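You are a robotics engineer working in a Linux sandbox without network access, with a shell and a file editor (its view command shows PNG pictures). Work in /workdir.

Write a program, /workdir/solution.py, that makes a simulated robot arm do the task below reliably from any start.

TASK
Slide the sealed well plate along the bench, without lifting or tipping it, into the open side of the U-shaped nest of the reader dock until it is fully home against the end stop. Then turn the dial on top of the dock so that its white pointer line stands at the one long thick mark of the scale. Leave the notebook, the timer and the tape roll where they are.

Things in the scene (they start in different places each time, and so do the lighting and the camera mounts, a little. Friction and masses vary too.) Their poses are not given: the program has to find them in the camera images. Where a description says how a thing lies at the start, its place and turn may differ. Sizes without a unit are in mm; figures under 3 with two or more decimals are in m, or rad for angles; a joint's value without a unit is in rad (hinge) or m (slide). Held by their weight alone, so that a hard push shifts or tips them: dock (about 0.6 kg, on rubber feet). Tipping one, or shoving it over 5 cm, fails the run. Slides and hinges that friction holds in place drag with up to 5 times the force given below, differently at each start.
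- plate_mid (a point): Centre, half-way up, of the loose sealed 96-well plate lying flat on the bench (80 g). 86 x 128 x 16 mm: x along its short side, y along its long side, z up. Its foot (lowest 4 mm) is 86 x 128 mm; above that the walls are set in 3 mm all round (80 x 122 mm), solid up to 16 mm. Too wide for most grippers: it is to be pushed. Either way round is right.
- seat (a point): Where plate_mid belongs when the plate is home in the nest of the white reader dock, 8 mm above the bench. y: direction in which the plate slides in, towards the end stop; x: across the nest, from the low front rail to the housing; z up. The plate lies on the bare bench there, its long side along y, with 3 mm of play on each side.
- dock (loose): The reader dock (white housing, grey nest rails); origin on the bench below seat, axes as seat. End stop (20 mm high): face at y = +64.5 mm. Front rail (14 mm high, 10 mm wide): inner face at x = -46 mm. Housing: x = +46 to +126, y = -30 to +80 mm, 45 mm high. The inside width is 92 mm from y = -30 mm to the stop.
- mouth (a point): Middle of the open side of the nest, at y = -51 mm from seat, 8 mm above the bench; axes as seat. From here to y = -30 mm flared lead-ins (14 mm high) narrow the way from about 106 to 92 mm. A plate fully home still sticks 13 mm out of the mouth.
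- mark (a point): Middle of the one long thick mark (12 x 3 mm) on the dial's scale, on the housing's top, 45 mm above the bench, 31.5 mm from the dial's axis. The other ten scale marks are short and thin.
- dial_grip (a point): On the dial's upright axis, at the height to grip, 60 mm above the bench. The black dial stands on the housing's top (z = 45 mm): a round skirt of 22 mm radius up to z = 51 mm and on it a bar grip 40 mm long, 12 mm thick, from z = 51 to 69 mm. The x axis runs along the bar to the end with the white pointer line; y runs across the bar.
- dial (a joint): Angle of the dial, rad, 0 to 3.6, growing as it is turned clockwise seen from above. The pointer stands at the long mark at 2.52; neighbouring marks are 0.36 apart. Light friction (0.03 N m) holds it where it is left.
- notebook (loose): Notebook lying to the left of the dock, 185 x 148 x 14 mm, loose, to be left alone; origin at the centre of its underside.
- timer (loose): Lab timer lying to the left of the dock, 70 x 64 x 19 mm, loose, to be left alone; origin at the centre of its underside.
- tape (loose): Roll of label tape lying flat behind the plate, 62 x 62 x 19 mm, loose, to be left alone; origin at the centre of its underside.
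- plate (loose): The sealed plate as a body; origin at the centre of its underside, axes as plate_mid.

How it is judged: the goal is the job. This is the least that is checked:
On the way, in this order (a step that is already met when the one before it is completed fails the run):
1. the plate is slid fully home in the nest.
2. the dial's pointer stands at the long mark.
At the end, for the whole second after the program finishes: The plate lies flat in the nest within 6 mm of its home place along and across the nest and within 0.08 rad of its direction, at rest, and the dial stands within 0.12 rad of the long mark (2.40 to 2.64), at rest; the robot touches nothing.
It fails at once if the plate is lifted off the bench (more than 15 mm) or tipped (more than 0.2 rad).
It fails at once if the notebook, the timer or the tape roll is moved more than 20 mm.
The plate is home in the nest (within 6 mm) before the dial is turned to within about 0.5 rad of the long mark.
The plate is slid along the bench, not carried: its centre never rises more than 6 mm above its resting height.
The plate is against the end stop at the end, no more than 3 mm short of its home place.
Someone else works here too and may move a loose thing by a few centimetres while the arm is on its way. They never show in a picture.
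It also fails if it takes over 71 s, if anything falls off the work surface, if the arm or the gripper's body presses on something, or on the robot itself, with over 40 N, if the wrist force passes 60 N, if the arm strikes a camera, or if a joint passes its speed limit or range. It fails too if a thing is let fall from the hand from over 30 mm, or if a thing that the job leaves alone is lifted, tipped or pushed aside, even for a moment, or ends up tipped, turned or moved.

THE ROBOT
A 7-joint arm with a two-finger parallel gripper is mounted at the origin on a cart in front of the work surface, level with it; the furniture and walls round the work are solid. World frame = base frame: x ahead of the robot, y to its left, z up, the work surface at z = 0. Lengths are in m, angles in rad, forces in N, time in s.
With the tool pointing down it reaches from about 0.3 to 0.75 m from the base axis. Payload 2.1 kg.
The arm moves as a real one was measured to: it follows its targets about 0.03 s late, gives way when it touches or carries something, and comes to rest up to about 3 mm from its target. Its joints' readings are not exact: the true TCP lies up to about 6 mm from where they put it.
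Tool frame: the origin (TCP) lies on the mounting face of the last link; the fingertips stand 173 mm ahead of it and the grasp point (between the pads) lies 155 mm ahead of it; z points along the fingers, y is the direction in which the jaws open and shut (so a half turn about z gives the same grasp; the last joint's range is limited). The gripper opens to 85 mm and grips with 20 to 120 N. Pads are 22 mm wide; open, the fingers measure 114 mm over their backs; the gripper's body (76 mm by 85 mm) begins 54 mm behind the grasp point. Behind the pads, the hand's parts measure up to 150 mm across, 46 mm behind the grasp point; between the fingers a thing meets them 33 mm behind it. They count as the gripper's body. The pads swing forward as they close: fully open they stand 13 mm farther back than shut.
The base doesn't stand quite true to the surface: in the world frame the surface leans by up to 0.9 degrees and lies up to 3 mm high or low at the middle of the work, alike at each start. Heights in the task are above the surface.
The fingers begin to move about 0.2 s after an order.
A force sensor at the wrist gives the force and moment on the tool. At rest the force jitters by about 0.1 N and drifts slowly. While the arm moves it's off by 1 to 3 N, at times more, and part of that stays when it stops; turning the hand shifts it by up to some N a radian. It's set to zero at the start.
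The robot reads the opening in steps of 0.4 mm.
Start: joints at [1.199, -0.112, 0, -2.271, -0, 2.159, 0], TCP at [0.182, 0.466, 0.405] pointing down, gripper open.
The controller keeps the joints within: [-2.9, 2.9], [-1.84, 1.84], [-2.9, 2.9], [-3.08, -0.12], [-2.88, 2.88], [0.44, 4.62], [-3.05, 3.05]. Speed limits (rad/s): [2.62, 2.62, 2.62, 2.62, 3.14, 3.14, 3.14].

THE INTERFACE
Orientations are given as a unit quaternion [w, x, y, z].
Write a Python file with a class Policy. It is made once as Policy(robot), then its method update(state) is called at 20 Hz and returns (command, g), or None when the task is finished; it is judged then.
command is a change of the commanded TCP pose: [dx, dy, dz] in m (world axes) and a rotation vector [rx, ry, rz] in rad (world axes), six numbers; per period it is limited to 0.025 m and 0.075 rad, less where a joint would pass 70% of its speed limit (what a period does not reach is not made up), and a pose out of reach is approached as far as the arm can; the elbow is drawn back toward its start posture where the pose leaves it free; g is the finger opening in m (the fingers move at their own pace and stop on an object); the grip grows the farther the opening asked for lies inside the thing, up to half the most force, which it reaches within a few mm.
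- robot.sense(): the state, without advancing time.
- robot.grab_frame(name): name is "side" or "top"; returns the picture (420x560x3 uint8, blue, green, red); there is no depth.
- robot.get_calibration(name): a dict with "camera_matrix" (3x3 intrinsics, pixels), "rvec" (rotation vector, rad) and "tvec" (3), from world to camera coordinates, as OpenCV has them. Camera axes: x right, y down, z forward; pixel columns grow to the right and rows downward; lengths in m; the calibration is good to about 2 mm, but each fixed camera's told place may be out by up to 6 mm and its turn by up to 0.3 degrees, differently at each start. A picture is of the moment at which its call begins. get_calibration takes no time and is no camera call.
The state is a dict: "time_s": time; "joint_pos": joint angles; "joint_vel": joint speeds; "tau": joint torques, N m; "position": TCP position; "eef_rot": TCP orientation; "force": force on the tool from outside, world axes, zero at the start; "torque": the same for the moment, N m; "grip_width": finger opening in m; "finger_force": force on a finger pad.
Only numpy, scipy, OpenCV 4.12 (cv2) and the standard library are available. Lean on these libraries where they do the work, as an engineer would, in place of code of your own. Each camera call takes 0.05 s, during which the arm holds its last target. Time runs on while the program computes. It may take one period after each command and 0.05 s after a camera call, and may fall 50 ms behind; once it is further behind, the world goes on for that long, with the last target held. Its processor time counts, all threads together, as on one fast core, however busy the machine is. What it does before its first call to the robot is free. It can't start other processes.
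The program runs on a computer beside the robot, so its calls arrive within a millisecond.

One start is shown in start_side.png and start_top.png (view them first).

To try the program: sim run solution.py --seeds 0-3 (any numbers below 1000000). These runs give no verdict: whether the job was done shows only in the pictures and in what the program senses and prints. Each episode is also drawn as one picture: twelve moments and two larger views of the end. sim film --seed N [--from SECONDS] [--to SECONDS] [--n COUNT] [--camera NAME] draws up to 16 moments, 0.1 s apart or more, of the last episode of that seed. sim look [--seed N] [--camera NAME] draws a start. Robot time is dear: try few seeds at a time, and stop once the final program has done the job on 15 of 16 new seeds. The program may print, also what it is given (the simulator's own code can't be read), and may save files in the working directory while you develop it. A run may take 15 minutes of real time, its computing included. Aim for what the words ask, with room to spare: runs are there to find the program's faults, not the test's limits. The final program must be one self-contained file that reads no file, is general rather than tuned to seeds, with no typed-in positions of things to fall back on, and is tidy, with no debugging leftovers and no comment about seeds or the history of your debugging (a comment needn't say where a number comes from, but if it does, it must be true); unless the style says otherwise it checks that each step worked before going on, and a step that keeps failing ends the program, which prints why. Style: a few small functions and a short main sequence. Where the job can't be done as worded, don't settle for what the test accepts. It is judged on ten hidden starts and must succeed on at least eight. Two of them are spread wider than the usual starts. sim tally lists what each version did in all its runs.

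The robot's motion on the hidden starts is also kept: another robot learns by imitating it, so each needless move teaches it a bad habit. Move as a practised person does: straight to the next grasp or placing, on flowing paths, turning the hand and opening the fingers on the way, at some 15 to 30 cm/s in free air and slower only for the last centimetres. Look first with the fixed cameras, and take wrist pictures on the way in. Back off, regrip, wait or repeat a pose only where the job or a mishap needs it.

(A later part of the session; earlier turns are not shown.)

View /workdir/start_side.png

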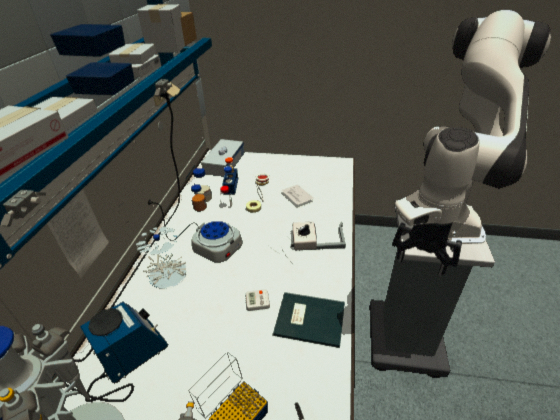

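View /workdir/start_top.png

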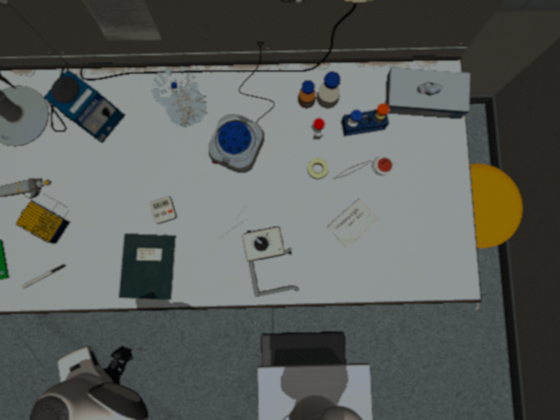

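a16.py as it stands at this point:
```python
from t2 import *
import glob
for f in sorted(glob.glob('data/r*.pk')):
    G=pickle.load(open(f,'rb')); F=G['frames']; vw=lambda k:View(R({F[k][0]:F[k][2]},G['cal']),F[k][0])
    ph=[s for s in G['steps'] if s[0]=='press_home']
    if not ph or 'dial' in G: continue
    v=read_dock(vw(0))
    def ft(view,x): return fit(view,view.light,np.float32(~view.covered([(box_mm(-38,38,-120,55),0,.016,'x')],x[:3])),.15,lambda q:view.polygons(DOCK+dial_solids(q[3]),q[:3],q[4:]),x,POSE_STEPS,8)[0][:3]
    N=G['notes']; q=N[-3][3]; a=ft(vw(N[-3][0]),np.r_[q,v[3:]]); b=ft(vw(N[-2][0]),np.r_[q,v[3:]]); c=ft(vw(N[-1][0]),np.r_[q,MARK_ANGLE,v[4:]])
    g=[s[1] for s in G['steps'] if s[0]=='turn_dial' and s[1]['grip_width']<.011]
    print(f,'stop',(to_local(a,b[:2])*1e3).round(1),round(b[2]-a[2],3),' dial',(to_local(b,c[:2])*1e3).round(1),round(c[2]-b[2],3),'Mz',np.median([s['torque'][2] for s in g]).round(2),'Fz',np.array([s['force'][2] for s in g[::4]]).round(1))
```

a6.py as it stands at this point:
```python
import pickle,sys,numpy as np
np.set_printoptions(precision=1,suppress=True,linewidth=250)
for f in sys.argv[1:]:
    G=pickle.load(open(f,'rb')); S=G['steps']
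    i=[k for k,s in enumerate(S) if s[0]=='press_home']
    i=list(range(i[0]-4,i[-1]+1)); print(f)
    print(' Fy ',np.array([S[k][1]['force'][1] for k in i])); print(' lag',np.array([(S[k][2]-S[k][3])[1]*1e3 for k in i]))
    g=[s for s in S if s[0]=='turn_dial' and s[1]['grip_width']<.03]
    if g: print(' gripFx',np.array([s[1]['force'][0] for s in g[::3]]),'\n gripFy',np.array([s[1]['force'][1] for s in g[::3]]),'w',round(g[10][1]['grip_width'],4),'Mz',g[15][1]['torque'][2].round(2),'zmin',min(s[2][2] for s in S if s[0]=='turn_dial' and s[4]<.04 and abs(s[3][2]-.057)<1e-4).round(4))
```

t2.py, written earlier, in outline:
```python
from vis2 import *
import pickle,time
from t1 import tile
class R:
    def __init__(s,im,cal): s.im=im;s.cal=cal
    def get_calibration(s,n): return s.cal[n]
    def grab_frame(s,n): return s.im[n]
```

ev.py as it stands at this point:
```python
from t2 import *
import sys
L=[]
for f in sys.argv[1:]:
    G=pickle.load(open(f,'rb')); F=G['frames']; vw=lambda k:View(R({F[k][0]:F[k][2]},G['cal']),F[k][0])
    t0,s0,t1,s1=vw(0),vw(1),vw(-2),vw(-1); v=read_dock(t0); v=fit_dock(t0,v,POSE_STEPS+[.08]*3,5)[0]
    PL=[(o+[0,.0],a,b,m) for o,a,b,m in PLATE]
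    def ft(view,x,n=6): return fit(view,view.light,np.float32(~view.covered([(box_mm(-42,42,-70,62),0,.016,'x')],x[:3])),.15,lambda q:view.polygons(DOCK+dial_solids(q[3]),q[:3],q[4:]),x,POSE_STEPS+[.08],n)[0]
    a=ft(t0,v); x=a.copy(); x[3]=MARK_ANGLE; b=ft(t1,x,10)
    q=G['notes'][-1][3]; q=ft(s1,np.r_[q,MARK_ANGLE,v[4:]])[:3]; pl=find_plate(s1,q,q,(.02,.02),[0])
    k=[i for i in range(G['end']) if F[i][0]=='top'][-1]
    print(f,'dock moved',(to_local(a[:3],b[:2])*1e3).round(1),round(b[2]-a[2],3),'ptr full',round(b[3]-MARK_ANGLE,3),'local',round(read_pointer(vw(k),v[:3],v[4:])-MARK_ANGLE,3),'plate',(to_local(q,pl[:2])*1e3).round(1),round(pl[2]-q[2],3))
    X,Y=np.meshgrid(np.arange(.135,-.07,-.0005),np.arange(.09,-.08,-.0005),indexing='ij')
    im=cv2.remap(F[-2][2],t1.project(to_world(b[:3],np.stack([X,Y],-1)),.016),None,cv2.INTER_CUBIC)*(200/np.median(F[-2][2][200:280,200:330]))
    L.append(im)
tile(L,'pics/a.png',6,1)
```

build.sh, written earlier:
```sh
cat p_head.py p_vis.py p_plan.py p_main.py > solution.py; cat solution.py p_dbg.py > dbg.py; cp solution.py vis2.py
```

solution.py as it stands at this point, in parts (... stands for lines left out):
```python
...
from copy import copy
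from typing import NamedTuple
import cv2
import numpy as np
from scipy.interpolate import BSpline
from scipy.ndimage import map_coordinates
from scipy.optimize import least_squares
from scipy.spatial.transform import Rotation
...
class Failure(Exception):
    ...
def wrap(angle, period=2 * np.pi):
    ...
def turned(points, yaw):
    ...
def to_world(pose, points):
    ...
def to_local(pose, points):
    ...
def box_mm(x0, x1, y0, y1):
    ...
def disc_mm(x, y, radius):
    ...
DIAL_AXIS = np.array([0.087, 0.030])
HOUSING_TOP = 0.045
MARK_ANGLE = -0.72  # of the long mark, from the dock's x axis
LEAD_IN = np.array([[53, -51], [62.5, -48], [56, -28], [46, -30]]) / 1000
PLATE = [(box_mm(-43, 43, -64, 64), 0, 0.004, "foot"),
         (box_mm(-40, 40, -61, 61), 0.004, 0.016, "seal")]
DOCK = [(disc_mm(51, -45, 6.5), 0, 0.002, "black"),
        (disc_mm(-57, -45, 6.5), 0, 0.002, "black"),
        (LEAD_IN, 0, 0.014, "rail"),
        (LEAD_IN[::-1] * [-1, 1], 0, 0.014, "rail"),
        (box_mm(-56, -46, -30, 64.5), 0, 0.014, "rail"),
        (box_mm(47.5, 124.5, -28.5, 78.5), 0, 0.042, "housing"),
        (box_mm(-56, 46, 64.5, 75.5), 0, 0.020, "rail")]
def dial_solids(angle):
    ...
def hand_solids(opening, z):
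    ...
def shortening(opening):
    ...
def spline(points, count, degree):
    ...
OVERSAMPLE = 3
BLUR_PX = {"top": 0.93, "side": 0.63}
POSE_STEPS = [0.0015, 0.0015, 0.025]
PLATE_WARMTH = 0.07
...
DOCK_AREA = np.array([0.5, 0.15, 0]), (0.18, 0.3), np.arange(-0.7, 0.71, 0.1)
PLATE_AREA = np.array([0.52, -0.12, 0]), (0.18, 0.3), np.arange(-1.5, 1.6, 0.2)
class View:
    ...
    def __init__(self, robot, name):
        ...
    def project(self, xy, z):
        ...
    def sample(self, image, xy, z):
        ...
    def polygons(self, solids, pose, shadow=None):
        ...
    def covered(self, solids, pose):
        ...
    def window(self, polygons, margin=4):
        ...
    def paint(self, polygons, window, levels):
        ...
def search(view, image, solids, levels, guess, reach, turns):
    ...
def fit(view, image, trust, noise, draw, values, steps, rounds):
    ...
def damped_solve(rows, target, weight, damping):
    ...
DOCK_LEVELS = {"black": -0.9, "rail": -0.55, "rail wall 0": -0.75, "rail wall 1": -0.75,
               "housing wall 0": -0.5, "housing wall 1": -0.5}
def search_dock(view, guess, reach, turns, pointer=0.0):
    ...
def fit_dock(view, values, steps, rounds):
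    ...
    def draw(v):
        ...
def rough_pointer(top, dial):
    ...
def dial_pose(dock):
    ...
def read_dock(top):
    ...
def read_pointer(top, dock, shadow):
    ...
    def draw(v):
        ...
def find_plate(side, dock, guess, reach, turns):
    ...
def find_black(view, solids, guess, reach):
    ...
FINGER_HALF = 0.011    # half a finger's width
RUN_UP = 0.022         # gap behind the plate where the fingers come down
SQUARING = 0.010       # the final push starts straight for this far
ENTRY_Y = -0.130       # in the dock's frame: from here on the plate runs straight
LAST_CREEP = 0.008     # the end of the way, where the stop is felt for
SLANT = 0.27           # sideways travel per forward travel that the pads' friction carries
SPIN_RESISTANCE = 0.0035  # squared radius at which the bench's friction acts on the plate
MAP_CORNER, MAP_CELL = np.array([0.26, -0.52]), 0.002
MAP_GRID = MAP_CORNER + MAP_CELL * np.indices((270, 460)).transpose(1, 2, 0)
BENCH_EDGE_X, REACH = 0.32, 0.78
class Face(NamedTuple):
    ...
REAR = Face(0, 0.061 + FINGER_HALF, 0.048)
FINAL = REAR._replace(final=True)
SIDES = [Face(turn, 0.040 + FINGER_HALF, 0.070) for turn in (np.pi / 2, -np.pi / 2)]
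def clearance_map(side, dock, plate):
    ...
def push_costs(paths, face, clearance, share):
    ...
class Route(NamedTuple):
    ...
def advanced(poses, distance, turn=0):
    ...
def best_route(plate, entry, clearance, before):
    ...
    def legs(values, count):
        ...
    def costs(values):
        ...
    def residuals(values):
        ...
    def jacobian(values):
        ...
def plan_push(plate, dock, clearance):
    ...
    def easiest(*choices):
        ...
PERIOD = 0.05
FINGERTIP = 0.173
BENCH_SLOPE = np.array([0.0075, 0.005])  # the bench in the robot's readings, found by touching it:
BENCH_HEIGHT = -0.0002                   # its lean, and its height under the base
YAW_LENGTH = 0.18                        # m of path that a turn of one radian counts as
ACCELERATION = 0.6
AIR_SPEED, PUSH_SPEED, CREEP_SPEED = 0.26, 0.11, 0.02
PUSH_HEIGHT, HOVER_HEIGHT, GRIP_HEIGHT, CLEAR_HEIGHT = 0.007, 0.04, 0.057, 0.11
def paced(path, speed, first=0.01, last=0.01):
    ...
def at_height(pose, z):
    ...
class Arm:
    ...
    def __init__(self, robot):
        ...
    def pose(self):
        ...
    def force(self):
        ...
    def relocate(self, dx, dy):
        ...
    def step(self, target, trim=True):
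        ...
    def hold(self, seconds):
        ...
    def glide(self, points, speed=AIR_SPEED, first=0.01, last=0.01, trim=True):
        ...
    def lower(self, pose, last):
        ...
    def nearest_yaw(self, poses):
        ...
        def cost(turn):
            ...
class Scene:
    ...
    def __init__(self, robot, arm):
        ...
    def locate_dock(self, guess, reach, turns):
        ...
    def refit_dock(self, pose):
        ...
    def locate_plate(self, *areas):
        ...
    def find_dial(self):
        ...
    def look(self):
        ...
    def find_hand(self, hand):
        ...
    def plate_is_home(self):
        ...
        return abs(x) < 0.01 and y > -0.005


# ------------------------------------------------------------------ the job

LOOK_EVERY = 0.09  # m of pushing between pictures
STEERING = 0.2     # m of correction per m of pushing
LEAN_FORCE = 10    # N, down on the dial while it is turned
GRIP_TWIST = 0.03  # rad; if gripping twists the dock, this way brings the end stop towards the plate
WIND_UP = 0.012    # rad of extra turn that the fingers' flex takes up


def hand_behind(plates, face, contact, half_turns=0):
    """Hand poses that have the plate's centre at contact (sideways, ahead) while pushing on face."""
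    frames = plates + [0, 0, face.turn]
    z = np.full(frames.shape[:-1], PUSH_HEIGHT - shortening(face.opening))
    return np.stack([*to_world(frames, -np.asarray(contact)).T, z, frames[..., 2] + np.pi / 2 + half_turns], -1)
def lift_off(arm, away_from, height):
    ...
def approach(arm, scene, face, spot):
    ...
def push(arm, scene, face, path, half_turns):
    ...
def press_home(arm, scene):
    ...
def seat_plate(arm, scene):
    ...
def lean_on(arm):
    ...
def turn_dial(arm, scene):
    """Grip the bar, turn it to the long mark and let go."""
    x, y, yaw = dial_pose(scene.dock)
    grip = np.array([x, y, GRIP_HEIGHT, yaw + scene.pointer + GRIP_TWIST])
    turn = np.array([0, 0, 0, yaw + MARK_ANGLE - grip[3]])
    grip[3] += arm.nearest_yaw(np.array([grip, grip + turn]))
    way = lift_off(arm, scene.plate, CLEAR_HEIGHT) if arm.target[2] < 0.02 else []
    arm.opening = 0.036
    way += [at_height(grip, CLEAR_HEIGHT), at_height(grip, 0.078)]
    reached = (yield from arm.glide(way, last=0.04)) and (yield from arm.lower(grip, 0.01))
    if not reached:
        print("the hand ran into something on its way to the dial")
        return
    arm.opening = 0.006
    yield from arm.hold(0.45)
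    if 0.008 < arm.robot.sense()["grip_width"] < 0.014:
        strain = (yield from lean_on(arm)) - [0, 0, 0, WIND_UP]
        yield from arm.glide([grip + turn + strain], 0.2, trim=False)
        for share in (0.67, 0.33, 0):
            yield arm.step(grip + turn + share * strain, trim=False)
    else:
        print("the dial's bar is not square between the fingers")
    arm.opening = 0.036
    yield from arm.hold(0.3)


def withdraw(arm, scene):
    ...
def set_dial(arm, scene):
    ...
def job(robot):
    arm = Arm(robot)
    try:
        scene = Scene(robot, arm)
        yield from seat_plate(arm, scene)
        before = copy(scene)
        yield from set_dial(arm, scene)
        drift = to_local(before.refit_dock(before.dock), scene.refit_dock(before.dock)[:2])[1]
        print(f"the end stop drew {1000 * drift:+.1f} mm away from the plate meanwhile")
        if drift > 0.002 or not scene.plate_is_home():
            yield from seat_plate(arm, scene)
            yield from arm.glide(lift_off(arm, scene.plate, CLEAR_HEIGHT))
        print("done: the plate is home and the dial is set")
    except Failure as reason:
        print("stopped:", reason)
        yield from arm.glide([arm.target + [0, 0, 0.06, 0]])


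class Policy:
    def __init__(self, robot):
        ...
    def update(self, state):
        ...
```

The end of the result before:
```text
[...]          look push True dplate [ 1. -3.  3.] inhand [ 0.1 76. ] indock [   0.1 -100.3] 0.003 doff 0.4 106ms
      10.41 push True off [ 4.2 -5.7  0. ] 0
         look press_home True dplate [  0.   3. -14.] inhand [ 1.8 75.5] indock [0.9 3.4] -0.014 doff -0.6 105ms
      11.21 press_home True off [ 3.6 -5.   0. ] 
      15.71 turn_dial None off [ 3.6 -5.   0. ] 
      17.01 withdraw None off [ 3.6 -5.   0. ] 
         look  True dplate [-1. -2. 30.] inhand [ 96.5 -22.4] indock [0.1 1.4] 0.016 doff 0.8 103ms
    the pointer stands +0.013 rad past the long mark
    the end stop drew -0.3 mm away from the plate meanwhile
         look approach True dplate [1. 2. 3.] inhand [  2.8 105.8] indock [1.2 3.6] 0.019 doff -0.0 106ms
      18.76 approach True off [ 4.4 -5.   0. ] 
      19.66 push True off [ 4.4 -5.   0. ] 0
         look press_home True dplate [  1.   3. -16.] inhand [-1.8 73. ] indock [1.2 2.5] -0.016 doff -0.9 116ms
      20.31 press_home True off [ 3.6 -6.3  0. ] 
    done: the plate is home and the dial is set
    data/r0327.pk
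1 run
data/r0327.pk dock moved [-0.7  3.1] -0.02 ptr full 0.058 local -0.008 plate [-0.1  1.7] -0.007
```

```bash
cd /workdir; python3 a16.py; python3 a6.py data/r7349.pk; python3 - <<'E'
import pickle,numpy as np
G=pickle.load(open('/workdir/data/r7349.pk','rb'))
for t,st,p,tg,op in [s for s in G['steps'] if s[0]=='turn_dial' and s[1]['grip_width']<.034][::2]:
    print(round(st['time_s'],2),((p-tg)*1e3).round(1),p[2].round(4),st['force'].round(1),st['torque'][2].round(2),round(st['grip_width'],4))
E
cat > a19.py <<'E'
from t2 import *
import glob
for f in sorted(glob.glob('old/r*.pk'))+glob.glob('data/r*.pk'):
    G=pickle.load(open(f,'rb')); S=G['steps']; g=[s for s in S if s[0]=='turn_dial' and s[1]['grip_width']<.011]
    if not g or 'end' not in G or 'dial' in G: continue
    F=G['frames']; vw=lambda k:View(R({F[k][0]:F[k][2]},G['cal']),F[k][0]); v=read_dock(vw(0))
    ft=lambda k,a:fit_dock(vw(k),np.r_[v[:3],a,v[4:]],POSE_STEPS,10)[0][:3]
    a,b=ft(0,v[3]),ft(-2,MARK_ANGLE)
    print(f,'dial axis moved',((dial_pose(b)-dial_pose(a))*1e3).round(1),'Fy at closing',[round(float(s[1]['force'][1]),1) for s in g[:3]])
E
python3 a19.py
```

```text
data/r0327.pk stop [-0.4  0.2] -0.003  dial [0.3 0.8] -0.011 Mz 0.1 Fz [-2.1 10.9 11.1 12.7 10.7 11.5 13.3 12.4  2.6  2.2]
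data/r7349.pk stop [-1.2  0.7] -0.004  dial [1.  2.1] -0.012 Mz 0.16 Fz [-3.4  9.8 17.3 16.7 16.5 16.2  7.3  1.5]
data/r7349.pk
 Fy  [-0.3 -0.2  0.   1.1  0.9  0.5 -0.2 -0.2 -0.4 -0.6 -0.6 -0.4 -0.3  0.2 -0.1 -0.2 -0.8 -0.2 -0.5 -1.7 -1.6 -1.3]
 lag [-3.2 -2.4 -1.3  0.1  1.2  1.2  0.1 -0.9 -1.7 -2.  -1.9 -1.6 -1.2 -1.  -1.1 -1.3 -1.5 -1.6 -1.6 -1.9 -2.2 -1.6]
 gripFx [-0.5  0.2 -0.7 -2.9 -4.6 -5.  -4.6 -4.8 -4.6 -2.4 -0.5 -0.6] 
 gripFy [-0.4 -1.  -0.3 -0.6 -0.3 -1.8 -1.1 -2.5 -2.2 -2.2 -0.7 -0.5] w 0.0101 Mz 0.17 zmin 0.0545
12.16 [ 1.4 -0.2 -0.4 -4.7] 0.0566 [-0.5 -0.4  0.5] 0.03 0.03
12.26 [ 1.1 -0.2 -0.6 -4.7] 0.0564 [-0.4 -0.3  0.1] 0.01 0.0152
12.36 [ 1.1 -0.2 -0.4 -5.1] 0.0566 [1.5 0.4 0.2] -0.04 0.0101
12.46 [ 1.  -0.2  3.4 -5.2] 0.0564 [-0.7 -0.3  6.4] -0.0 0.0101
12.56 [ 1.1 -0.2  7.2 -5.2] 0.0562 [-2.8 -0.6 13.6] -0.01 0.0101
12.66 [ 1.1 -0.3  7.1  4.9] 0.0561 [-3.6 -0.8 16.6] 0.16 0.0101
12.76 [ 1.1 -0.3  7.1 10.2] 0.0561 [-4.6 -0.3 16.9] 0.16 0.0101
12.86 [ 1.1 -0.5  7.1 15.6] 0.0561 [-5.4 -1.3 17.6] 0.17 0.0101
12.96 [ 1.1 -0.7  7.1 17.8] 0.0561 [-5.  -1.6 17. ] 0.17 0.0101
13.06 [ 1.2 -0.9  7.1 18.1] 0.0561 [-4.6 -1.1 17.8] 0.16 0.0101
13.16 [ 1.2 -1.   7.1 14.6] 0.0561 [-4.  -2.  16.8] 0.18 0.0101
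13.26 [ 1.3 -1.1  7.2  9.5] 0.0562 [-5.1 -1.8 16.9] 0.19 0.0101
13.36 [ 1.2 -1.1  7.1  4.3] 0.0561 [-4.6 -2.2 16.8] 0.17 0.0101
13.46 [ 1.3 -1.1  4.6 -3.7] 0.0563 [-3.4 -2.3 12.2] 0.16 0.0101
13.56 [ 1.3 -1.1 -0.4 -6.4] 0.0566 [-0.8 -1.5  2. ] -0.0 0.0101
13.66 [ 1.3 -1.1 -0.4 -5.2] 0.0566 [-0.5 -0.7  1.4] -0.02 0.0101
13.76 [ 1.3 -1.1 -0.4 -5.2] 0.0566 [-0.7 -0.7  1.5] -0.03 0.0101
old/r0365.pk dial axis moved [0.6 0.9 4.1] Fy at closing [-0.5, -0.1, -0.2]
old/r0642.pk dial axis moved [ 0.3 -0.4 -9.8] Fy at closing [0.9, 0.7, 1.1]
old/r1278.pk dial axis moved [ 0.4  0.5 -8.7] Fy at closing [0.8, 1.0, 1.2]
old/r1352.pk dial axis moved [ 0.5  0.7 -0.5] Fy at closing [-0.5, 1.1, 0.2]
old/r1969.pk dial axis moved [  0.6   0.3 -19.4] Fy at closing [0.4, 0.2, 0.4]
old/r6335.pk dial axis moved [ 0.3  0.6 -6.2] Fy at closing [-0.6, 0.1, -0.1]
old/r6953.pk dial axis moved [  0.3   0.6 -17.6] Fy at closing [0.2, 0.1, -0.1]
old/r7146.pk dial axis moved [  0.2   0.3 -22.9] Fy at closing [0.6, 0.7, 0.5]
old/r7349.pk dial axis moved [  1.3   0.8 -28. ] Fy at closing [-1.3, 0.2, -0.1]
old/r7854.pk dial axis moved [ 1.1  0.3 -2.8] Fy at closing [0.1, 0.8, 0.6]
old/r8262.pk dial axis moved [  1.    1.1 -14.8] Fy at closing [-0.3, -0.2, -0.2]
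old/r9848.pk dial axis moved [  0.3   0.1 -20.8] Fy at closing [-0.9, 0.7, 0.2]
data/r7349.pk dial axis moved [  1.6   3.3 -12.7] Fy at closing [-1.0, 0.4, 0.3]
data/r0327.pk dial axis moved [ -0.7   1.3 -16.8] Fy at closing [0.5, 0.3, 0.5]
```

```bash
cd /workdir; python3 - <<'E'
def rep(a,b):
    global s
    assert a in s,a
    s=s.replace(a,b)
s=open('p_main.py').read()
rep("""LEAN_FORCE = 10    # N, down on the dial while it is turned
GRIP_TWIST = 0.03  # rad; if gripping twists the dock, this way brings the end stop towards the plate
WIND_UP = 0.012    # rad of extra turn that the fingers' flex takes up
""","""LEAN_FORCE = 7     # N, at least, down on the dial while it is turned
WIND_UP = 0.012    # rad of extra turn that the fingers' flex takes up
# The grip errs to the side on which a nudged dock brings its end stop towards the plate.
GRIP_SHIFT, GRIP_TWIST = np.array([0, -0.0015]), 0.03
""")
rep("""    x, y, yaw = dial_pose(scene.dock)
    grip = np.array([x, y, GRIP_HEIGHT, yaw""","""    yaw = scene.dock[2]
    grip = np.array([*to_world(scene.dock, DIAL_AXIS + GRIP_SHIFT), GRIP_HEIGHT, yaw""")
rep("drift > 0.002","drift > 0.0015")
rep('''        print("stopped:", reason)
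        yield from arm.glide([arm.target + [0, 0, 0.06, 0]])
''','''        print("stopped:", reason)
        if arm.target[2] < CLEAR_HEIGHT:
            yield from arm.glide([at_height(arm.target, CLEAR_HEIGHT + 0.01)])
''')
open('p_main.py','w').write(s)
E
sh build.sh; rm data/r*.pk; sim run dbg.py --seeds 101,15 | grep -v "drawn\|look\|off \["; python3 a19.py | grep ^data; python3 a16.py; python3 ev.py data/r*.pk; cat solution.py
```

```text
seed 101: ran (18.21 s, 0.16 s of it while the program computed)
  peaks (forces smoothed over 0.04 s; joint_speed as a share of its limit): {'wrist_N': 13.72, 'joint_speed': 0.46}
  printed:
    the pointer stands -0.001 rad past the long mark
    the end stop drew +0.6 mm away from the plate meanwhile
    done: the plate is home and the dial is set
    data/r7349.pk
seed 15: ran (20.03 s, 0.18 s of it while the program computed)
  peaks (forces smoothed over 0.04 s; joint_speed as a share of its limit): {'wrist_N': 10.97, 'joint_speed': 0.41}
  printed:
    the pointer stands -0.008 rad past the long mark
    the end stop drew -0.2 mm away from the plate meanwhile
    done: the plate is home and the dial is set
    data/r3129.pk
2 run
data/r7349.pk dial axis moved [  1.3   2.5 -10.9] Fy at closing [0.3, 0.3, 0.5]
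data/r3129.pk dial axis moved [  0.4  -1.2 -17.4] Fy at closing [0.6, 0.1, 0.3]
data/r3129.pk stop [ 0.1 -0.3] 0.003  dial [-0.1 -0.3] -0.015 Mz 0.14 Fz [-1.4 10.1 11.2 10.3 11.5 10.7 11.1 11.7  2. ]
data/r7349.pk stop [-1.2  0.7] -0.004  dial [0.7 1.3] -0.018 Mz 0.16 Fz [-2.3  9.9 13.6 12.8 13.1 12.9  2.2  1.6]
data/r3129.pk dock moved [0.2 0.3] -0.016 ptr full 0.042 local 0.015 plate [0.6 0.3] -0.004
data/r7349.pk dock moved [0.9 3.6] -0.018 ptr full 0.005 local 0.033 plate [ 0.4 -1. ] -0.007
"""Push a well plate into the reader dock's nest, then set the dock's dial.

The plate is pushed with two fingertips side by side, along curves on which it
stays square against them. The side camera follows it by its colour.

A thing's pose is (x, y, yaw). The hand's pose is (x, y, z, yaw): the point
between its shut fingertips, z above the bench, yaw of the tool's x axis.
"""
from copy import copy
from typing import NamedTuple

import cv2
import numpy as np
from scipy.interpolate import BSpline
from scipy.ndimage import map_coordinates
from scipy.optimize import least_squares
from scipy.spatial.transform import Rotation

cv2.setNumThreads(1)


class Failure(Exception):
    """The job cannot go on; the message says why."""


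# ---------------------------------------------------------------- geometry

def wrap(angle, period=2 * np.pi):
    return (angle + period / 2) % period - period / 2


def turned(points, yaw):
    points = np.asarray(points, float)
    x, y, c, s = points[..., 0], points[..., 1], np.cos(yaw), np.sin(yaw)
    return np.stack([c * x - s * y, s * x + c * y], -1)


def to_world(pose, points):
    return turned(points, pose[..., 2]) + pose[..., :2]


def to_local(pose, points):
    return turned(points - pose[..., :2], -pose[..., 2])


def box_mm(x0, x1, y0, y1):
    return np.array([[x0, y0], [x1, y0], [x1, y1], [x0, y1]]) / 1000


def disc_mm(x, y, radius):
    return (turned([radius, 0], np.arange(16) * np.pi / 8) + [x, y]) / 1000


# Solids are (outline, bottom, top, material), in drawing order. Some are a
# millimetre or two off the true sizes, to match how they appear in the pictures.
DIAL_AXIS = np.array([0.087, 0.030])
HOUSING_TOP = 0.045
MARK_ANGLE = -0.72  # of the long mark, from the dock's x axis
LEAD_IN = np.array([[53, -51], [62.5, -48], [56, -28], [46, -30]]) / 1000
PLATE = [(box_mm(-43, 43, -64, 64), 0, 0.004, "foot"),
         (box_mm(-40, 40, -61, 61), 0.004, 0.016, "seal")]
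DOCK = [(disc_mm(51, -45, 6.5), 0, 0.002, "black"),
        (disc_mm(-57, -45, 6.5), 0, 0.002, "black"),
        (LEAD_IN, 0, 0.014, "rail"),
        (LEAD_IN[::-1] * [-1, 1], 0, 0.014, "rail"),
        (box_mm(-56, -46, -30, 64.5), 0, 0.014, "rail"),
        (box_mm(47.5, 124.5, -28.5, 78.5), 0, 0.042, "housing"),
        (box_mm(-56, 46, 64.5, 75.5), 0, 0.020, "rail")]


def dial_solids(angle):
    """Mark, skirt, bar and pointer, with the pointer at angle from the dock's x."""
    mark, bar = np.r_[DIAL_AXIS, MARK_ANGLE], np.r_[DIAL_AXIS, angle]
    return [(to_world(mark, box_mm(26.5, 37, -1.5, 1.5)), HOUSING_TOP, HOUSING_TOP, "black"),
            (disc_mm(*DIAL_AXIS * 1000, 21.5), HOUSING_TOP, 0.048, "black"),
            (to_world(bar, box_mm(-20, 20, -6, 6)), 0.048, 0.071, "black"),
            (to_world(bar, box_mm(0.5, 19, -1.4, 1.4)), 0.071, 0.071, "pointer")]


def hand_solids(opening, z):
    """The gripper's body, fingers and links, in the hand's frame."""
    tip, gap = z + shortening(opening), opening * 500
    solids = [(box_mm(-30, 30, -38, 38), z + 0.085, z + 0.13, "black")]
    for inner, outer, bottom, top in ((2, 14, 0, 0.06), (14, 30, 0.045, 0.055), (28, 39, 0.058, 0.098)):
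        solids += [(box_mm(-11, 11, side * (gap + inner), side * (gap + outer)), tip + bottom, tip + top, "black")
                   for side in (-1, 1)]
    return solids


def shortening(opening):
    """How far the open fingertips stand behind the shut ones."""
    return 0.013 * (opening / 0.085) ** 3


def spline(points, count, degree):
    """count points on the clamped B-spline with these control points (first axis)."""
    spans = len(points) - degree
    knots = np.clip(np.arange(-degree, spans + degree + 1) / spans, 0, 1)
    return BSpline(knots, np.array(points), degree)(np.linspace(0, 1, count))


# ------------------------------------------------------------------ vision

OVERSAMPLE = 3
BLUR_PX = {"top": 0.93, "side": 0.63}
POSE_STEPS = [0.0015, 0.0015, 0.025]
PLATE_WARMTH = 0.07
# Searched at the start: middle pose, reach in x and y, and turns.
DOCK_AREA = np.array([0.5, 0.15, 0]), (0.18, 0.3), np.arange(-0.7, 0.71, 0.1)
PLATE_AREA = np.array([0.52, -0.12, 0]), (0.18, 0.3), np.arange(-1.5, 1.6, 0.2)


class View:
    """One picture with its projection."""

    def __init__(self, robot, name):
        cal = robot.get_calibration(name)
        rotation = cv2.Rodrigues(np.asarray(cal["rvec"], float))[0]
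        self.eye = -rotation.T @ np.ravel(cal["tvec"])
        self.matrix = cal["camera_matrix"] @ np.c_[rotation, -rotation @ self.eye]
        self.blur = BLUR_PX[name]
        blue, green, red = cv2.split(robot.grab_frame(name).astype(np.float32))
        grey = (blue + green + red) / 3
        patch = np.mgrid[0.35:0.7:0.02, -0.35:0.35:0.02].transpose(1, 2, 0)
        bench = np.percentile(self.sample(grey, patch, 0), 65)
        self.grey = grey / bench
        # Linear brightness with broad shadows divided out; things up to the dial's size remain.
        shading = cv2.morphologyEx(cv2.blur(grey, (3, 3)), cv2.MORPH_CLOSE, np.ones((19, 19), np.uint8))
        self.light = (grey / np.maximum(shading, 0.3 * bench)) ** 2
        # Redness against the bench: it shows the plate in light and shade alike.
        redness = red - 0.7 * blue - 0.3 * green
        tint = np.median(self.sample(redness, patch, 0) / (self.sample(grey, patch, 0) + 1))
        self.warmth = (redness - tint * grey) / np.maximum(grey, 0.4 * bench)

    def project(self, xy, z):
        p = xy @ self.matrix[:, :2].T + np.multiply.outer(z, self.matrix[:, 2]) + self.matrix[:, 3]
        return (p[..., :2] / p[..., 2:]).astype(np.float32)

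    def sample(self, image, xy, z):
        return cv2.remap(image, self.project(xy, z), None, cv2.INTER_LINEAR)

    def polygons(self, solids, pose, shadow=None):
        """The solids' visible faces and shadows as (material, pixel polygon), back to front."""
        faces, floor = [], 0
        for outline, bottom, top, material in solids:
            xy = to_world(pose, outline)
            low, high = self.project(xy, bottom), self.project(xy, top)
            if shadow is not None and material != "pointer":
                ground = HOUSING_TOP if bottom >= HOUSING_TOP else 0
                cast = cv2.convexHull(self.project(np.vstack([xy, xy + (top - ground) * shadow]), ground))[:, 0]
                faces.insert(floor if ground else 0, ("housing shadow" if ground else "shadow", cast))
            if material in ("black", "pointer"):
                faces.append((material, cv2.convexHull(np.vstack([low, high]))[:, 0]))
                continue
            for i in range(4):
                edge, sight = xy[i] - xy[i - 1], self.eye[:2] - xy[i]
                if edge[1] * sight[0] > edge[0] * sight[1]:
                    wall = np.array([low[i - 1], low[i], high[i], high[i - 1]])
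                    faces.append((f"{material} wall {i % 2}", wall))
            faces.append((material, high))
            floor = len(faces)
        return faces

    def covered(self, solids, pose):
        """Mask of the pixels that the solids take up, with a rim."""
        mask = np.zeros(self.grey.shape, np.uint8)
        for _, polygon in self.polygons(solids, pose):
            cv2.fillConvexPoly(mask, np.int32(polygon + 0.5), 1)
        return cv2.dilate(mask, None) > 0

    def window(self, polygons, margin=4):
        points = np.vstack([p for material, p in polygons if "shadow" not in material])
        low = np.maximum(points.min(0).astype(int) - margin, 0)
        return low, np.minimum(points.max(0).astype(int) + margin + 1, self.grey.shape[::-1])

    def paint(self, polygons, window, levels):
        """Draw the polygons as the camera would, each material at its level."""
        low, high = window
        canvas = np.zeros((high - low)[::-1] * OVERSAMPLE, np.float32)
        for material, polygon in polygons:
            corners = np.int32(((polygon - low + 0.5) * OVERSAMPLE - 0.5) * 16 + 0.5)
            cv2.fillConvexPoly(canvas, corners, float(levels.get(material, 0)), cv2.LINE_8, 4)
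        small = cv2.resize(canvas, high - low, interpolation=cv2.INTER_AREA)
        return cv2.GaussianBlur(small, (5, 5), self.blur)


def search(view, image, solids, levels, guess, reach, turns):
    """Template search within reach (x, y) of guess: the best pose and its score."""
    grid = guess[:2] + reach * np.mgrid[-1:1:121j, -1:1:121j].transpose(1, 2, 0)
    moves = view.project(grid, 0.016) - view.project(guess[:2], 0.016)
    pad = int(np.abs(moves).max()) + 2
    padded = cv2.copyMakeBorder(image, pad, pad, pad, pad, cv2.BORDER_REPLICATE)
    padded[::2] += 0.1  # fine stripes keep featureless patches from scoring
    found = []
    for turn in turns:
        polygons = view.polygons(solids, guess + [0, 0, turn])
        low, high = window = view.window(polygons)
        area = padded[low[1]:high[1] + 2 * pad, low[0]:high[0] + 2 * pad]
        scores = cv2.matchTemplate(area, view.paint(polygons, window, levels), cv2.TM_CCOEFF_NORMED)
        _, score, _, (col, row) = cv2.minMaxLoc(cv2.remap(scores, moves + pad, None, cv2.INTER_CUBIC))
        found.append((np.r_[grid[row, col], guess[2] + turn], score))
    return max(found, key=lambda item: item[1])


def fit(view, image, trust, noise, draw, values, steps, rounds):
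    """Refine the leading values until draw(values) matches the image.

    Each material's level is fitted too. Returns the values and the misfit.
    """
    values = np.array(values, float)
    low, high = window = view.window(draw(values))
    seen, trust = (a[low[1]:high[1], low[0]:high[0]].ravel() for a in (image, trust))
    weight = trust
    for _ in range(rounds):
        polygons = draw(values)
        materials = sorted({material for material, _ in polygons})
        cover = np.array([view.paint(polygons, window, {m: 1}).ravel() for m in materials]
                         + [np.ones_like(seen)])
        for _ in range(2):
            levels = damped_solve(cover, seen, weight, 0.1)
            error = seen - levels @ cover
            weight = trust / (1 + (error / noise) ** 2)
        painted = levels[:-1] @ cover[:-1]
        levels = dict(zip(materials, levels))
        slopes = np.array([view.paint(draw(values + step), window, levels).ravel() - painted
                           for step in np.eye(len(steps), len(values)) * np.c_[steps]])
        if steps:
            change = damped_solve(slopes, error, weight, 0.1 * noise ** 2)
            values[:len(steps)] += np.clip(1.4 * change, -3, 3) * steps
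    return values, np.average(np.log1p((error / noise) ** 2), weights=trust)


def damped_solve(rows, target, weight, damping):
    weighted = rows * weight
    return np.linalg.solve(weighted @ rows.T + damping * np.eye(len(rows)), weighted @ target)


DOCK_LEVELS = {"black": -0.9, "rail": -0.55, "rail wall 0": -0.75, "rail wall 1": -0.75,
               "housing wall 0": -0.5, "housing wall 1": -0.5}


def search_dock(view, guess, reach, turns, pointer=0.0):
    pose, score = search(view, view.light, DOCK + dial_solids(pointer), DOCK_LEVELS, guess, reach, turns)
    if score < 0.45:
        raise Failure("the dock is not to be seen")
    return pose


def fit_dock(view, values, steps, rounds):
    """values: pose, pointer angle, and the shadow's x and y run per unit height."""
    def draw(v):
        return view.polygons(DOCK + dial_solids(v[3]), v[:3], v[4:])
    return fit(view, view.light, np.ones_like(view.light), 0.15, draw, values, steps, rounds)


def rough_pointer(top, dial):
    """The brightest direction on the dial's bar, from the x axis of the pose dial."""
    angles = np.arange(-2.2, 2.2, 0.05)
    rays = turned(np.linspace([0.006, 0], [0.014, 0], 5), angles[:, None])
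    return angles[top.sample(top.light, to_world(dial, rays), 0.069).mean(1).argmax()]


def dial_pose(dock):
    return np.r_[to_world(dock, DIAL_AXIS), dock[2]]


def read_dock(top):
    """Find the dock from above: its pose, pointer angle and shadow."""
    pose = search_dock(top, *DOCK_AREA)
    values = fit_dock(top, np.r_[pose, 0, 0, 0], POSE_STEPS, 2)[0]
    values[3] = rough_pointer(top, dial_pose(values[:3]))
    trials = [np.r_[values[:4], x, y] for x in (-0.4, 0, 0.4) for y in (-0.4, 0, 0.4)]
    values = min(trials, key=lambda v: fit_dock(top, v, [], 1)[1])
    return fit_dock(top, values, POSE_STEPS + [0.08, 0.08, 0.08], 5)[0]


def read_pointer(top, dock, shadow):
    """The pointer's angle from the dock's x axis, seen from above."""
    axis = find_black(top, dial_solids(0)[1:2], dock, (0.03, 0.03))
    if axis is None:
        raise Failure("the dial is not to be seen")
    pose = np.r_[axis, dock[2]]

    def draw(v):
        return top.polygons(dial_solids(v[2]), np.r_[v[:2], dock[2]], shadow)
    values = np.r_[axis, rough_pointer(top, dial_pose(pose))]
    return fit(top, top.light, np.ones_like(top.light), 0.15, draw, values, [0.001, 0.001, 0.08], 6)[0][2]


def find_plate(side, dock, guess, reach, turns):
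    """The plate's pose near guess in the side picture, or None if it is not there."""
    smooth = cv2.GaussianBlur(side.warmth, (3, 3), 0)
    usable = ~side.covered(DOCK + dial_solids(0), dock) & (smooth < 4 * PLATE_WARMTH)
    pose, score = search(side, np.maximum(smooth / PLATE_WARMTH, -0.7) * usable, PLATE, {"seal": 1}, guess, reach, turns)
    if score < 0.45:
        return None
    # Over-exposed bench looks colder than the rest: judge warmth from the plate's own level.
    level = np.median(smooth[side.covered(PLATE, pose) & usable])
    warmth = np.clip(side.warmth - level, -PLATE_WARMTH, PLATE_WARMTH)
    trust = np.minimum(side.grey, 1) ** 2 * (usable & (smooth < level + 1.3 * PLATE_WARMTH))
< truncated lines 322-495 >
...lumn in path.T])


def at_height(pose, z):
    return np.r_[pose[:2], z, pose[3]]


class Arm:
    """Moves the hand in the side camera's idea of the world. Its moves are generators of commands."""

    def __init__(self, robot):
        self.robot = robot
        self.offset = np.zeros(4)  # from the robot's readings to that world
        self.target = np.zeros(4)
        self.target = self.previous = self.pose()
        self.opening = robot.sense()["grip_width"]

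    def pose(self):
        state = self.robot.sense()
        axes = Rotation.from_quat(np.roll(state["eef_rot"], -1)).as_matrix()
        tip = state["position"] + FINGERTIP * axes[:, 2]
        tip[2] -= BENCH_HEIGHT + BENCH_SLOPE @ tip[:2]
        yaw = self.target[3] + wrap(np.arctan2(axes[1, 0], axes[0, 0]) - self.target[3])
        return np.r_[tip, yaw] + self.offset

    def force(self):
        return np.array(self.robot.sense()["force"])

    def relocate(self, dx, dy):
        """Take note that the hand is really this far from where it was believed to be."""
        error = np.array([dx, dy, 0, 0])
        self.offset, self.target, self.previous = (a + error for a in (self.offset, self.target, self.previous))

    def step(self, target, trim=True):
        """The command towards target; trim also works off the arm's standing error."""
        change = target - self.target
        change[2] += BENCH_SLOPE @ change[:2]
        if trim:
            change += 0.06 * (0.45 * self.target + 0.55 * self.previous - self.pose())
        self.previous, self.target = self.target, np.array(target)
        return np.r_[change[:3], 0, 0, change[3]], self.opening

    def hold(self, seconds):
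        for _ in range(round(seconds / PERIOD)):
            yield self.step(self.target, trim=False)

    def glide(self, points, speed=AIR_SPEED, first=0.01, last=0.01, trim=True):
        """Follow a smooth curve by way of points. Returns False if the hand runs into something."""
        before = self.force()
        for target in paced(spline([self.target, *points], 80, min(2, len(points))), speed, first, last):
            yield self.step(target, trim)
            if np.linalg.norm(self.force() - before) > 14:
                return False
        return True

    def lower(self, pose, last):
        """Come straight down to pose. Returns False if the fingers land on something."""
        arrived = yield from self.glide([at_height(pose, pose[2] + 0.012), pose], 0.07, 0.04, last)
        return arrived and self.pose()[2] - pose[2] < 0.004

    def nearest_yaw(self, poses):
        """The multiple of a half turn that brings these hand poses nearest, within the last joint's range."""
        def cost(turn):
            # Of two equal turns the anticlockwise one leaves the hand readier for the dial.
            wrist = np.arctan2(poses[:, 1], poses[:, 0]) - poses[:, 3] - turn
            return abs(poses[0, 3] + turn - self.target[3]) - 0.01 * turn + 10 * (np.abs(wrist).max() > 2.75)
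        return min(np.pi * np.arange(-2, 3), key=cost)


# ---------------------------------------------------------------- the scene

class Scene:
    """Where the dock and the plate are, as the side camera sees them."""

    def __init__(self, robot, arm):
        self.robot, self.arm = robot, arm
        top, self.side = View(robot, "top"), View(robot, "side")
        seen = read_dock(top)
        self.shadow = seen[4:]
        self.pointer = (seen[3] + read_pointer(top, seen[:3], self.shadow)) / 2
        self.locate_dock(seen[:3], (0.03, 0.03), [0])
        self.dock[2] = seen[2]
        # Both cameras are a little out; along y the top one is the better guide.
        arm.relocate(*(self.dock[:2] - seen[:2]) * [0.5, 0.8])
        self.locate_plate(PLATE_AREA)

    def locate_dock(self, guess, reach, turns):
        pose = search_dock(self.side, guess, reach, turns, self.pointer)
        self.dock = self.refit_dock(pose)
        self.landmark = self.find_dial()

    def refit_dock(self, pose):
        return fit_dock(self.side, np.r_[pose, self.pointer, self.shadow], POSE_STEPS, 5)[0][:3]

    def locate_plate(self, *areas):
        for area in areas:
            plate = find_plate(self.side, self.dock, *area)
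            if plate is not None:
                plate[2] = self.dock[2] + wrap(plate[2] - self.dock[2], np.pi)
                self.plate = self.seen_plate = plate
                return
        raise Failure("the plate is not to be seen")

    def find_dial(self):
        return find_black(self.side, dial_solids(self.pointer)[1:3], self.dock, (0.07, 0.07))

    def look(self):
        """Take a side picture and update all. Returns whether the dock has stayed put."""
        hand = self.arm.pose()
        self.side = View(self.robot, "side")
        self.find_hand(hand)
        seen = self.find_dial()
        stayed = seen is None or self.landmark is None or np.linalg.norm(seen - self.landmark) < 0.007
        if not stayed:
            self.locate_dock(np.r_[seen, self.dock[2]], (0.03, 0.03), np.arange(-0.3, 0.31, 0.1))
        self.locate_plate((self.plate, (0.08, 0.08), np.arange(-0.45, 0.46, 0.15)), PLATE_AREA)
        return stayed

    def find_hand(self, hand):
        """Correct the hand's place across the line of sight, from its outline in the picture."""
        seen = find_black(self.side, hand_solids(self.arm.opening, hand[2]), hand[[0, 1, 3]], (0.02, 0.015))
        if seen is not None:
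            sight = hand[:2] - self.side.eye[:2]
            error = seen - hand[:2]
            self.arm.relocate(error[0] - error[1] * sight[0] / sight[1], 0)

    def plate_is_home(self):
        x, y = to_local(self.dock, self.plate[:2])
        return abs(x) < 0.01 and y > -0.005


# ------------------------------------------------------------------ the job

LOOK_EVERY = 0.09  # m of pushing between pictures
STEERING = 0.2     # m of correction per m of pushing
LEAN_FORCE = 7     # N, at least, down on the dial while it is turned
WIND_UP = 0.012    # rad of extra turn that the fingers' flex takes up
# The grip errs to the side on which a nudged dock brings its end stop towards the plate.
GRIP_SHIFT, GRIP_TWIST = np.array([0, -0.0015]), 0.03


def hand_behind(plates, face, contact, half_turns=0):
    """Hand poses that have the plate's centre at contact (sideways, ahead) while pushing on face."""
    frames = plates + [0, 0, face.turn]
    z = np.full(frames.shape[:-1], PUSH_HEIGHT - shortening(face.opening))
    return np.stack([*to_world(frames, -np.asarray(contact)).T, z, frames[..., 2] + np.pi / 2 + half_turns], -1)


def lift_off(arm, away_from, height):
    """Waypoints that take the fingers up and a little away from the plate."""
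    away = arm.target[:2] - away_from[:2]
    back = arm.target + np.r_[0.005 * away / np.linalg.norm(away), 0.006, 0]
    return [back, at_height(back, height)]


def approach(arm, scene, face, spot):
    """Bring the fingers over spot. Returns whether things still lie as planned."""
    arm.opening = face.opening
    if arm.target[2] > CLEAR_HEIGHT:
        way = [arm.target + (spot - arm.target) * [0.7, 0.35, 0.1, 0.4], at_height(spot, 0.15)]
    elif arm.target[2] < 0.02:
        way = [*lift_off(arm, scene.plate, 0.065), at_height(spot, 0.07)]
    else:
        hop = min(0.3 * np.linalg.norm((spot - arm.target)[:2]), 0.05)
        way = [at_height((arm.target + spot) / 2, HOVER_HEIGHT + hop)]
    if not (yield from arm.glide([*way, at_height(spot, HOVER_HEIGHT)], last=0.05)):
        raise Failure("the hand ran into something on its way to the plate")
    expected = scene.plate
    stayed = scene.look()
    moved = scene.plate - expected
    return stayed and np.linalg.norm(moved[:2]) < 0.009 and abs(moved[2]) < 0.1


def push(arm, scene, face, path, half_turns):
    """Push the plate along path, steering by the side camera. Returns whether it kept to the path."""
    contact = np.array([0, face.depth])
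    error = scene.plate - path[0]
    path = np.vstack([np.linspace(advanced(path[0], -RUN_UP, face.turn), path[0], 8)[:-1], path])
    poses = paced(path, PUSH_SPEED, 0.03, CREEP_SPEED)
    travel = np.r_[0, np.linalg.norm(np.diff(poses[:, :2], axis=0), axis=1)]
    along = np.cumsum(travel)
    marks = along[-1] - np.r_[0.09, np.arange(0.14, 1, LOOK_EVERY)]
    looks = np.searchsorted(along, marks[marks > RUN_UP + 0.012]) if face.final else []
    before = arm.force()
    for i, (pose, distance) in enumerate(zip(poses, travel)):
        if along[i] > RUN_UP:
            error[:2] *= max(0, 1 - STEERING * distance / (np.linalg.norm(error[:2]) + 1e-9))
            error[2] -= np.clip(error[2], -2 * distance, 2 * distance)
        scene.plate = pose + error
        yield arm.step(hand_behind(scene.plate, face, contact, half_turns))
        if np.linalg.norm((arm.force() - before)[:2]) > 8:
            return False
        if i in looks:
            hand, offset = arm.pose(), arm.offset
            stayed = scene.look()
            frame = np.r_[(hand + arm.offset - offset)[:2], hand[3] - np.pi / 2 - half_turns]
            contact = to_local(frame, scene.plate[:2])
            error[:2] = to_world(np.r_[arm.target[:2], pose[2] + error[2]], contact) - pose[:2]
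            square = abs(contact[0]) < 0.025 and abs(scene.plate[2] - frame[2]) < 0.2
            to_mouth = max(along[-1] - along[i] - 0.105, 0)
            in_line = abs(turned(error[:2], -pose[2])[0]) < 0.01 + STEERING * to_mouth
            if not (stayed and square and in_line):
                return False
    return True


def press_home(arm, scene):
    """Creep on until the end stop is felt. Returns whether the plate is then seen at home."""
    inward = np.r_[turned([0, 1], scene.dock[2]), 0, 0]
    creep = inward * CREEP_SPEED * PERIOD
    resistance = []
    for _ in range(round((LAST_CREEP + 0.011) / (CREEP_SPEED * PERIOD))):
        resistance.append(-arm.force() @ inward[:3])
        if len(resistance) > 9 and np.mean(resistance[-2:]) - np.median(resistance[-7:-2]) > 1.2:
            break
        yield arm.step(arm.target + creep, trim=False)
    yield from arm.hold(0.1)
    scene.plate = scene.dock.copy()
    scene.look()
    if not scene.plate_is_home():
        return False
    # The contact tells how far along the nest the fingers really are.
    short = 0.0005 - REAR.depth - to_local(scene.dock, arm.pose()[:2])[1]
    arm.relocate(0, short / inward[1])
    return True


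def seat_plate(arm, scene):
    for _ in range(8):
        face, path = plan_push(scene.plate, scene.dock, clearance_map(scene.side, scene.dock, scene.seen_plate))
        hands = hand_behind(path, face, [0, face.depth + RUN_UP])
        half_turns = arm.nearest_yaw(hands)
        if not (yield from approach(arm, scene, face, hands[0] + [0, 0, 0, half_turns])):
            print("things lie otherwise than planned: planning again")
            continue
        if face.final:  # a plate that is nearly home is still met at creeping speed
            beyond = to_local(scene.dock, scene.plate[:2])[1] + LAST_CREEP
            scene.plate = advanced(scene.plate, -max(beyond, 0))
        spot = hand_behind(scene.plate, face, [0, face.depth + RUN_UP], half_turns)
        if not (yield from arm.lower(spot, 0.03)):
            print("the fingers came down on something")
        elif not (yield from push(arm, scene, face, path, half_turns)):
            print("the plate left its path")
        elif not face.final:
            continue
        elif (yield from press_home(arm, scene)):
            return
        else:
            print("the plate is not yet home")
        yield from arm.glide(lift_off(arm, scene.plate, HOVER_HEIGHT))
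        scene.look()
    raise Failure("the plate could not be pushed home")


def lean_on(arm):
    """Press down on the gripped dial, or the light dock would turn with it. Returns the move made."""
    start = arm.target
    for _ in range(6):
        if arm.force()[2] > LEAN_FORCE:
            break
        yield arm.step(arm.target - [0, 0, 0.002, 0], trim=False)
    return arm.target - start


def turn_dial(arm, scene):
    """Grip the bar, turn it to the long mark and let go."""
    yaw = scene.dock[2]
    grip = np.array([*to_world(scene.dock, DIAL_AXIS + GRIP_SHIFT), GRIP_HEIGHT, yaw + scene.pointer + GRIP_TWIST])
    turn = np.array([0, 0, 0, yaw + MARK_ANGLE - grip[3]])
    grip[3] += arm.nearest_yaw(np.array([grip, grip + turn]))
    way = lift_off(arm, scene.plate, CLEAR_HEIGHT) if arm.target[2] < 0.02 else []
    arm.opening = 0.036
    way += [at_height(grip, CLEAR_HEIGHT), at_height(grip, 0.078)]
    reached = (yield from arm.glide(way, last=0.04)) and (yield from arm.lower(grip, 0.01))
    if not reached:
        print("the hand ran into something on its way to the dial")
        return
    arm.opening = 0.006
    yield from arm.hold(0.45)
    if 0.008 < arm.robot.sense()["grip_width"] < 0.014:
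        strain = (yield from lean_on(arm)) - [0, 0, 0, WIND_UP]
        yield from arm.glide([grip + turn + strain], 0.2, trim=False)
        for share in (0.67, 0.33, 0):
            yield arm.step(grip + turn + share * strain, trim=False)
    else:
        print("the dial's bar is not square between the fingers")
    arm.opening = 0.036
    yield from arm.hold(0.3)


def withdraw(arm, scene):
    """Rise and draw back towards the base, out of the top camera's way to the dial."""
    x, y, _ = dial_pose(scene.dock)
    clear = np.array([0.33 + 0.55 * (x - 0.48), y - 0.03, 0.15, arm.target[3]])
    yield from arm.glide([at_height(arm.target, 0.14), clear])


def set_dial(arm, scene):
    for _ in range(3):
        yield from turn_dial(arm, scene)
        yield from withdraw(arm, scene)
        scene.pointer = read_pointer(View(arm.robot, "top"), scene.dock, scene.shadow)
        scene.look()
        print(f"the pointer stands {MARK_ANGLE - scene.pointer:+.3f} rad past the long mark")
        if abs(scene.pointer - MARK_ANGLE) < 0.12:
            return
    raise Failure("the dial could not be set to the long mark")


def job(robot):
    arm = Arm(robot)
    try:
        scene = Scene(robot, arm)
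        yield from seat_plate(arm, scene)
        before = copy(scene)
        yield from set_dial(arm, scene)
        drift = to_local(before.refit_dock(before.dock), scene.refit_dock(before.dock)[:2])[1]
        print(f"the end stop drew {1000 * drift:+.1f} mm away from the plate meanwhile")
        if drift > 0.0015 or not scene.plate_is_home():
            yield from seat_plate(arm, scene)
            yield from arm.glide(lift_off(arm, scene.plate, CLEAR_HEIGHT))
        print("done: the plate is home and the dial is set")
    except Failure as reason:
        print("stopped:", reason)
        if arm.target[2] < CLEAR_HEIGHT:
            yield from arm.glide([at_height(arm.target, CLEAR_HEIGHT + 0.01)])


class Policy:
    def __init__(self, robot):
        self.commands = job(robot)

    def update(self, state):
        return next(self.commands, None)
```

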